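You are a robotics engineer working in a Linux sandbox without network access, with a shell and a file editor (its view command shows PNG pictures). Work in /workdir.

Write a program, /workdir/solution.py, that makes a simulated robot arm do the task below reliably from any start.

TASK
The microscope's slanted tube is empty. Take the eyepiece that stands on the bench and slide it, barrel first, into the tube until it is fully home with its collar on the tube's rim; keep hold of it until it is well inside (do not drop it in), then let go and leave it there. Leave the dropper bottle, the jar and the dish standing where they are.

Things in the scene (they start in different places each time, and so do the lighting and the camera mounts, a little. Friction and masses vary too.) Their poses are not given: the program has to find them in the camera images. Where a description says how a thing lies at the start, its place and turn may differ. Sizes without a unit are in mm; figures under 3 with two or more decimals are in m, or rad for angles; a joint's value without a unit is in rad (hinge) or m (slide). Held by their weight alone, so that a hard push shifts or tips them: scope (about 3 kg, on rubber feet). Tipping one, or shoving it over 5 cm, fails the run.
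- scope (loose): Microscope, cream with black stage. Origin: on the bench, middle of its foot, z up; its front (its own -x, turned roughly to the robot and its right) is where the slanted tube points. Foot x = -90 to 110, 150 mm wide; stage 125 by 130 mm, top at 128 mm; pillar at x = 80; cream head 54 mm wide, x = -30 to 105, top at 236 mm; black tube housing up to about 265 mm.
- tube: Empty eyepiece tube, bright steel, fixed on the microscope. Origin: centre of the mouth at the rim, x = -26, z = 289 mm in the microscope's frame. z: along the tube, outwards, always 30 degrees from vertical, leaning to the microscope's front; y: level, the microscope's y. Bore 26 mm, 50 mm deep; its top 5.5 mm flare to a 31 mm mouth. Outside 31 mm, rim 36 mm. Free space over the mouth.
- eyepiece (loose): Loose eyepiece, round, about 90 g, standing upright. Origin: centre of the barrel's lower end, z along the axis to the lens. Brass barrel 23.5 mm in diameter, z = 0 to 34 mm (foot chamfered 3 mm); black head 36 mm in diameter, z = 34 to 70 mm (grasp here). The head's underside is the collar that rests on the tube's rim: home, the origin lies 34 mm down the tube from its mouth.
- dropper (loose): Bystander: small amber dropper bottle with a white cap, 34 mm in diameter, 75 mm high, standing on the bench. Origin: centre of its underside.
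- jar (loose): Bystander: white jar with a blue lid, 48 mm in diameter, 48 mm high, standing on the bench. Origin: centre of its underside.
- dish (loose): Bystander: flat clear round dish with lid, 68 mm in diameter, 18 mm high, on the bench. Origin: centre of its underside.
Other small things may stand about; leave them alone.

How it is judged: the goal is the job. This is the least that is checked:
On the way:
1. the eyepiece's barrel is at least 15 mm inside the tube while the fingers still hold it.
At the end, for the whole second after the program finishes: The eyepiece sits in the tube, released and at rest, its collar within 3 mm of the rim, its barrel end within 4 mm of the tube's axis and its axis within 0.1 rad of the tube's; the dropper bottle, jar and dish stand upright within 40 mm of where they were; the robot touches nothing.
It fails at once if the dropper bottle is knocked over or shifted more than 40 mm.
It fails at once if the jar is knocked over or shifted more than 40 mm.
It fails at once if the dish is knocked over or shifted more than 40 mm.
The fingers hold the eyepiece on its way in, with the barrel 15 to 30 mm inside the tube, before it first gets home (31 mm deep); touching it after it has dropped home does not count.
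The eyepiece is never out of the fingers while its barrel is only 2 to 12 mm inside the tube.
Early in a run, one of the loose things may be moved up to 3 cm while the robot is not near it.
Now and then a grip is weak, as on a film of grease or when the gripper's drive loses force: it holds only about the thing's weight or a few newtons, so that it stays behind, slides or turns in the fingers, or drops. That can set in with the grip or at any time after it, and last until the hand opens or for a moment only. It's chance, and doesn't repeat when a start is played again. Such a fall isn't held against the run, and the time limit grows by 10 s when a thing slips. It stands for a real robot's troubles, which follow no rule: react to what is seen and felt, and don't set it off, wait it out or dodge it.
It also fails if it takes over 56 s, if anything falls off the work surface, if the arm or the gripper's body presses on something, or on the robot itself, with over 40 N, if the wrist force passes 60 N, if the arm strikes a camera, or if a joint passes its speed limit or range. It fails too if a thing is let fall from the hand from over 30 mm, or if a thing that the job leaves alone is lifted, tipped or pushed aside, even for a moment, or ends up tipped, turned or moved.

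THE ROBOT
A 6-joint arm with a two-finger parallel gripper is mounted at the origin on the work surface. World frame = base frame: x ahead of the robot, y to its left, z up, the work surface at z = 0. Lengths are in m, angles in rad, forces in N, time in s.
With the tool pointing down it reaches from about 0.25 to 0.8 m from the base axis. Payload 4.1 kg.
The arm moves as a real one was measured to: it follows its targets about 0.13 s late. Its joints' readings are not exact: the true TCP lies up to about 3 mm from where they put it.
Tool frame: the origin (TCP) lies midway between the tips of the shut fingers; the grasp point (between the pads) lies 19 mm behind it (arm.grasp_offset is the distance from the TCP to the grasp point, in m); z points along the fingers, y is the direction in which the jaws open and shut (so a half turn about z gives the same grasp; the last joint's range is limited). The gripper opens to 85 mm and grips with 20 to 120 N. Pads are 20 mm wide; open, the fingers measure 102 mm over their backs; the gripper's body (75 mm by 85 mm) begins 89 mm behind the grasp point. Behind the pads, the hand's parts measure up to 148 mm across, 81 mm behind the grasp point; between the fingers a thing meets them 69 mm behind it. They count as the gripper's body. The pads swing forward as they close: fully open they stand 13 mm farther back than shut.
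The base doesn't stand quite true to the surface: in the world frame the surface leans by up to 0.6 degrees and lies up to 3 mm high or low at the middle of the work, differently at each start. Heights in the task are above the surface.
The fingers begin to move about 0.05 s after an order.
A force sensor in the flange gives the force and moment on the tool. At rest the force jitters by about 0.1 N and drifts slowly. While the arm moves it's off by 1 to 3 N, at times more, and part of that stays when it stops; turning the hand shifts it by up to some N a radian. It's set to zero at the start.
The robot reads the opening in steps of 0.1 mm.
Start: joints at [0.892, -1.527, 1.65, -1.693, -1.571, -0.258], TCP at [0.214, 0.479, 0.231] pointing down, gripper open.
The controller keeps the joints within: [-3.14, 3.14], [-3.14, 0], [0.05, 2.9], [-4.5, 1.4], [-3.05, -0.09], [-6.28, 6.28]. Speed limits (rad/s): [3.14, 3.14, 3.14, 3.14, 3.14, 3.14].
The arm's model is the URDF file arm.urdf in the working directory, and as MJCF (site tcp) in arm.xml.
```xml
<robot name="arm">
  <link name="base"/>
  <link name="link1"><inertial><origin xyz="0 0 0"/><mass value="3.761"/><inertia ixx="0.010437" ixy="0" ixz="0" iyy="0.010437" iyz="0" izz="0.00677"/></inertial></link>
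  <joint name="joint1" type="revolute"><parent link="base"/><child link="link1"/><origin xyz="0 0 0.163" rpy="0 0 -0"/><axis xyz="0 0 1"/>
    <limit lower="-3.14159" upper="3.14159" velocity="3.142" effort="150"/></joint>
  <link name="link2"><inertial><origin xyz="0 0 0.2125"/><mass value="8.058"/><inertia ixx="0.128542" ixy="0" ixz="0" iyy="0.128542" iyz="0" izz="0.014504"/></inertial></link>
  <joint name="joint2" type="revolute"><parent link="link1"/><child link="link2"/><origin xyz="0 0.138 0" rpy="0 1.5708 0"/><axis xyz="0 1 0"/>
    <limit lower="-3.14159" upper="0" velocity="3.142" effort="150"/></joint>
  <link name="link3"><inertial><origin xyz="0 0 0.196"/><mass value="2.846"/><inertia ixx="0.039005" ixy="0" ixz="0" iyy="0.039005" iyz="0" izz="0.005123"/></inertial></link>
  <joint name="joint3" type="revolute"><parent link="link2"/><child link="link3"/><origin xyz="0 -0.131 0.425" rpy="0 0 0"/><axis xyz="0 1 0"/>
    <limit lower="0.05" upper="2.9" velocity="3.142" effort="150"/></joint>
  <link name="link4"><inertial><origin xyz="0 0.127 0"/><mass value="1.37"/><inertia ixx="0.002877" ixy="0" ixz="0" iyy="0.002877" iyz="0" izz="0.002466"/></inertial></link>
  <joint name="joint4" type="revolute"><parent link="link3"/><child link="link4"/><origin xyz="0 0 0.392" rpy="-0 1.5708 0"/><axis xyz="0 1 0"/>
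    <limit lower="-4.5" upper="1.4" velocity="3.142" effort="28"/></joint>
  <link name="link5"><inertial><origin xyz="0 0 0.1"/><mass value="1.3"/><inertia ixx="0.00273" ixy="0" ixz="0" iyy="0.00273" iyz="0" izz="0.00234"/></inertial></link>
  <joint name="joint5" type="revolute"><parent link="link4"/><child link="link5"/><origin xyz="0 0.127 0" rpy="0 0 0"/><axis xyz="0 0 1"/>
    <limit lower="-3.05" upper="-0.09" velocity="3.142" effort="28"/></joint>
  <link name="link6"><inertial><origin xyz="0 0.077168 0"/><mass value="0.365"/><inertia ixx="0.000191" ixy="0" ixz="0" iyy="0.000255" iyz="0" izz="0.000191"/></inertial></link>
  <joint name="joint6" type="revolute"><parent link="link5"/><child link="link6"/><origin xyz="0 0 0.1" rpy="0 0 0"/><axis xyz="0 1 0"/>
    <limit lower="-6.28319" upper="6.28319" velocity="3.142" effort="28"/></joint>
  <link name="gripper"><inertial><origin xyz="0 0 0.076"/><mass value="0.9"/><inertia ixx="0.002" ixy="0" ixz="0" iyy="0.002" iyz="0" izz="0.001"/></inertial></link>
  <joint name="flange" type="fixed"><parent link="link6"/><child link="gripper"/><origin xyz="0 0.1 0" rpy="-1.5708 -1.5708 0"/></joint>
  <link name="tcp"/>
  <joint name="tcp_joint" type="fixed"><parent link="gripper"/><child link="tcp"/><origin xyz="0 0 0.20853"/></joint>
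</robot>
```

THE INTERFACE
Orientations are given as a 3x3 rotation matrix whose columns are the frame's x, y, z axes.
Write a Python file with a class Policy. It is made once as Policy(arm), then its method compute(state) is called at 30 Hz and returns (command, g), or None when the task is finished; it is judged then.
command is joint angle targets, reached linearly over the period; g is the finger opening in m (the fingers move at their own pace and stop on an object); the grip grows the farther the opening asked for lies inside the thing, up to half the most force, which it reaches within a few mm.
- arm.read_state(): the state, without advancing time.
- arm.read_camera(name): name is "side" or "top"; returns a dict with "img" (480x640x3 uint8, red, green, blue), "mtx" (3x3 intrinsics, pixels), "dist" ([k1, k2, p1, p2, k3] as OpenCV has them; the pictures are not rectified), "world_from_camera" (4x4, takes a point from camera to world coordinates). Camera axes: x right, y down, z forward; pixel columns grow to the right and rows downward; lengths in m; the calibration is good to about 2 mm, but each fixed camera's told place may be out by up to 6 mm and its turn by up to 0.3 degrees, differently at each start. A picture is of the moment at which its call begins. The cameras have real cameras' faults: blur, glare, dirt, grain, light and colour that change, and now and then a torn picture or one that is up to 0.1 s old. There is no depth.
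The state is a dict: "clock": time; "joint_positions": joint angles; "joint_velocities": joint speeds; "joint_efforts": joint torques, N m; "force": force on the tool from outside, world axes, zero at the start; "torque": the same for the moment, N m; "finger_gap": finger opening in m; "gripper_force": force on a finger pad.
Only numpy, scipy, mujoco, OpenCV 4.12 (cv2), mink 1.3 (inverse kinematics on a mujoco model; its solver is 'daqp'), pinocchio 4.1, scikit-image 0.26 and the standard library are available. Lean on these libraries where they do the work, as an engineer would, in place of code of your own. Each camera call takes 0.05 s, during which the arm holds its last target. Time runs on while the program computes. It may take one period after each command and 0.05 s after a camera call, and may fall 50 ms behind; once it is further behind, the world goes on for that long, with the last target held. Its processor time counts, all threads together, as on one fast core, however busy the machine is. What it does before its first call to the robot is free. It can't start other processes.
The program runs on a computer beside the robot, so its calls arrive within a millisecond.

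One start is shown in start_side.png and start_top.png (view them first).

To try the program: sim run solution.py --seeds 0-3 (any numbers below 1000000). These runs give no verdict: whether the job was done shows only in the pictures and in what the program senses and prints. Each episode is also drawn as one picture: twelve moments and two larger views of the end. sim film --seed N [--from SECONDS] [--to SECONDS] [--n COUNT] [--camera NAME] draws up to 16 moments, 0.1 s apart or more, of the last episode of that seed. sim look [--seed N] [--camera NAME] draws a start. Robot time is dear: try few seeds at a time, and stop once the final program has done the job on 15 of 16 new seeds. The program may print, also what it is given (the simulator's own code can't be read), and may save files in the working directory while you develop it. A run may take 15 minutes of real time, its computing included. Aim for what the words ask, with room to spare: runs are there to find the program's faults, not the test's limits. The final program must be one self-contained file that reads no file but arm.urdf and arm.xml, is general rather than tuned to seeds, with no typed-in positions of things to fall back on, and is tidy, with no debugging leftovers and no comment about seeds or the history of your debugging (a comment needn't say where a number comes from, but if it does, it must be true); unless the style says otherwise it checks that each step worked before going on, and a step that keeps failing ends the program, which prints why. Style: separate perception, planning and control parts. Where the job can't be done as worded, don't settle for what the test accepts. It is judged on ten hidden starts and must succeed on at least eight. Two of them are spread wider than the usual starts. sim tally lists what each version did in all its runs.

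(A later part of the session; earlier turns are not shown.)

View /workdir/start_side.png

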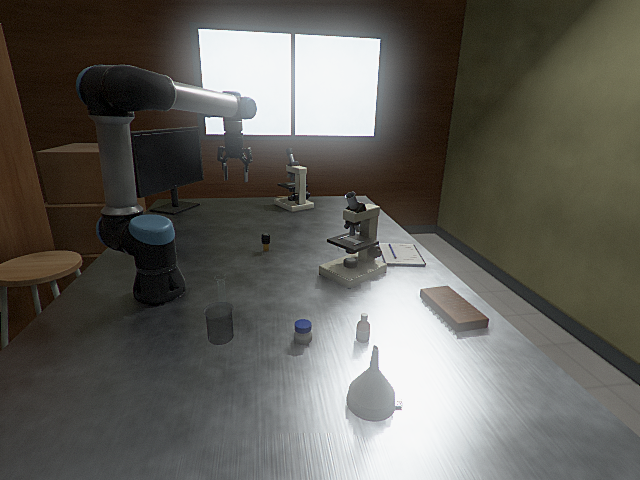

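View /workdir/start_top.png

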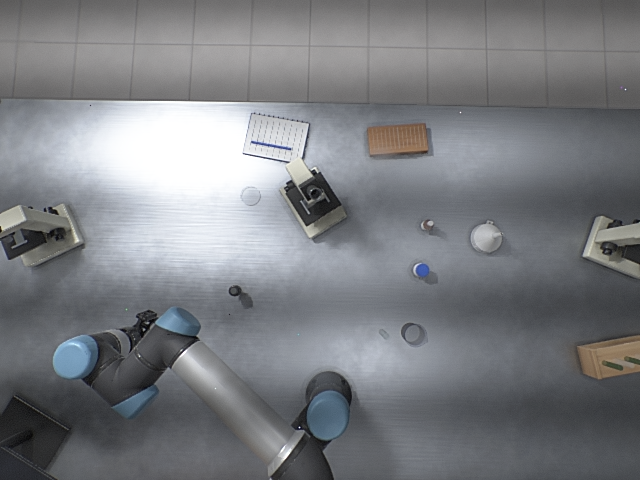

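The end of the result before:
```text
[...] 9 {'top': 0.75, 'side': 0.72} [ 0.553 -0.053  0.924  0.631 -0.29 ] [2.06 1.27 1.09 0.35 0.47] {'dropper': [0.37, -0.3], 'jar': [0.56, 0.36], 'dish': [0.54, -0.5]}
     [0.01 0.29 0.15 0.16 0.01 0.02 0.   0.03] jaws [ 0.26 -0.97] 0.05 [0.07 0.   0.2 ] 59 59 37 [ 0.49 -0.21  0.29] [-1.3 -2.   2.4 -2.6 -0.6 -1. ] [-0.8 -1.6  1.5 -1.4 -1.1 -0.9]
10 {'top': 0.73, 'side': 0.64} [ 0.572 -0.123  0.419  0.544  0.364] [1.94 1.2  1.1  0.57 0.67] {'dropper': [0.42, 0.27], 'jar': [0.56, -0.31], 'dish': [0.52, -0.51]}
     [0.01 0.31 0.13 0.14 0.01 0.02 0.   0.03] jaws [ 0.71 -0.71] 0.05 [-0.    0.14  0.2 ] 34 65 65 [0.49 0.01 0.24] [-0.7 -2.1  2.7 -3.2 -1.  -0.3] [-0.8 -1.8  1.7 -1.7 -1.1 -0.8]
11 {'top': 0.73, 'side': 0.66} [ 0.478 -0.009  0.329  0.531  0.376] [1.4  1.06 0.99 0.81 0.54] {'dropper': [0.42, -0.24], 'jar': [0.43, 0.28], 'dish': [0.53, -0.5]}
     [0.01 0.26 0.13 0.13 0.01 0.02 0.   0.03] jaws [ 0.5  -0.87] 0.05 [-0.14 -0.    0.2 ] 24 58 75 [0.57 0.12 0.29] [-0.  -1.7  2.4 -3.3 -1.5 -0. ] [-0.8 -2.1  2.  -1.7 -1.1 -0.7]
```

View /workdir/pics/a.png

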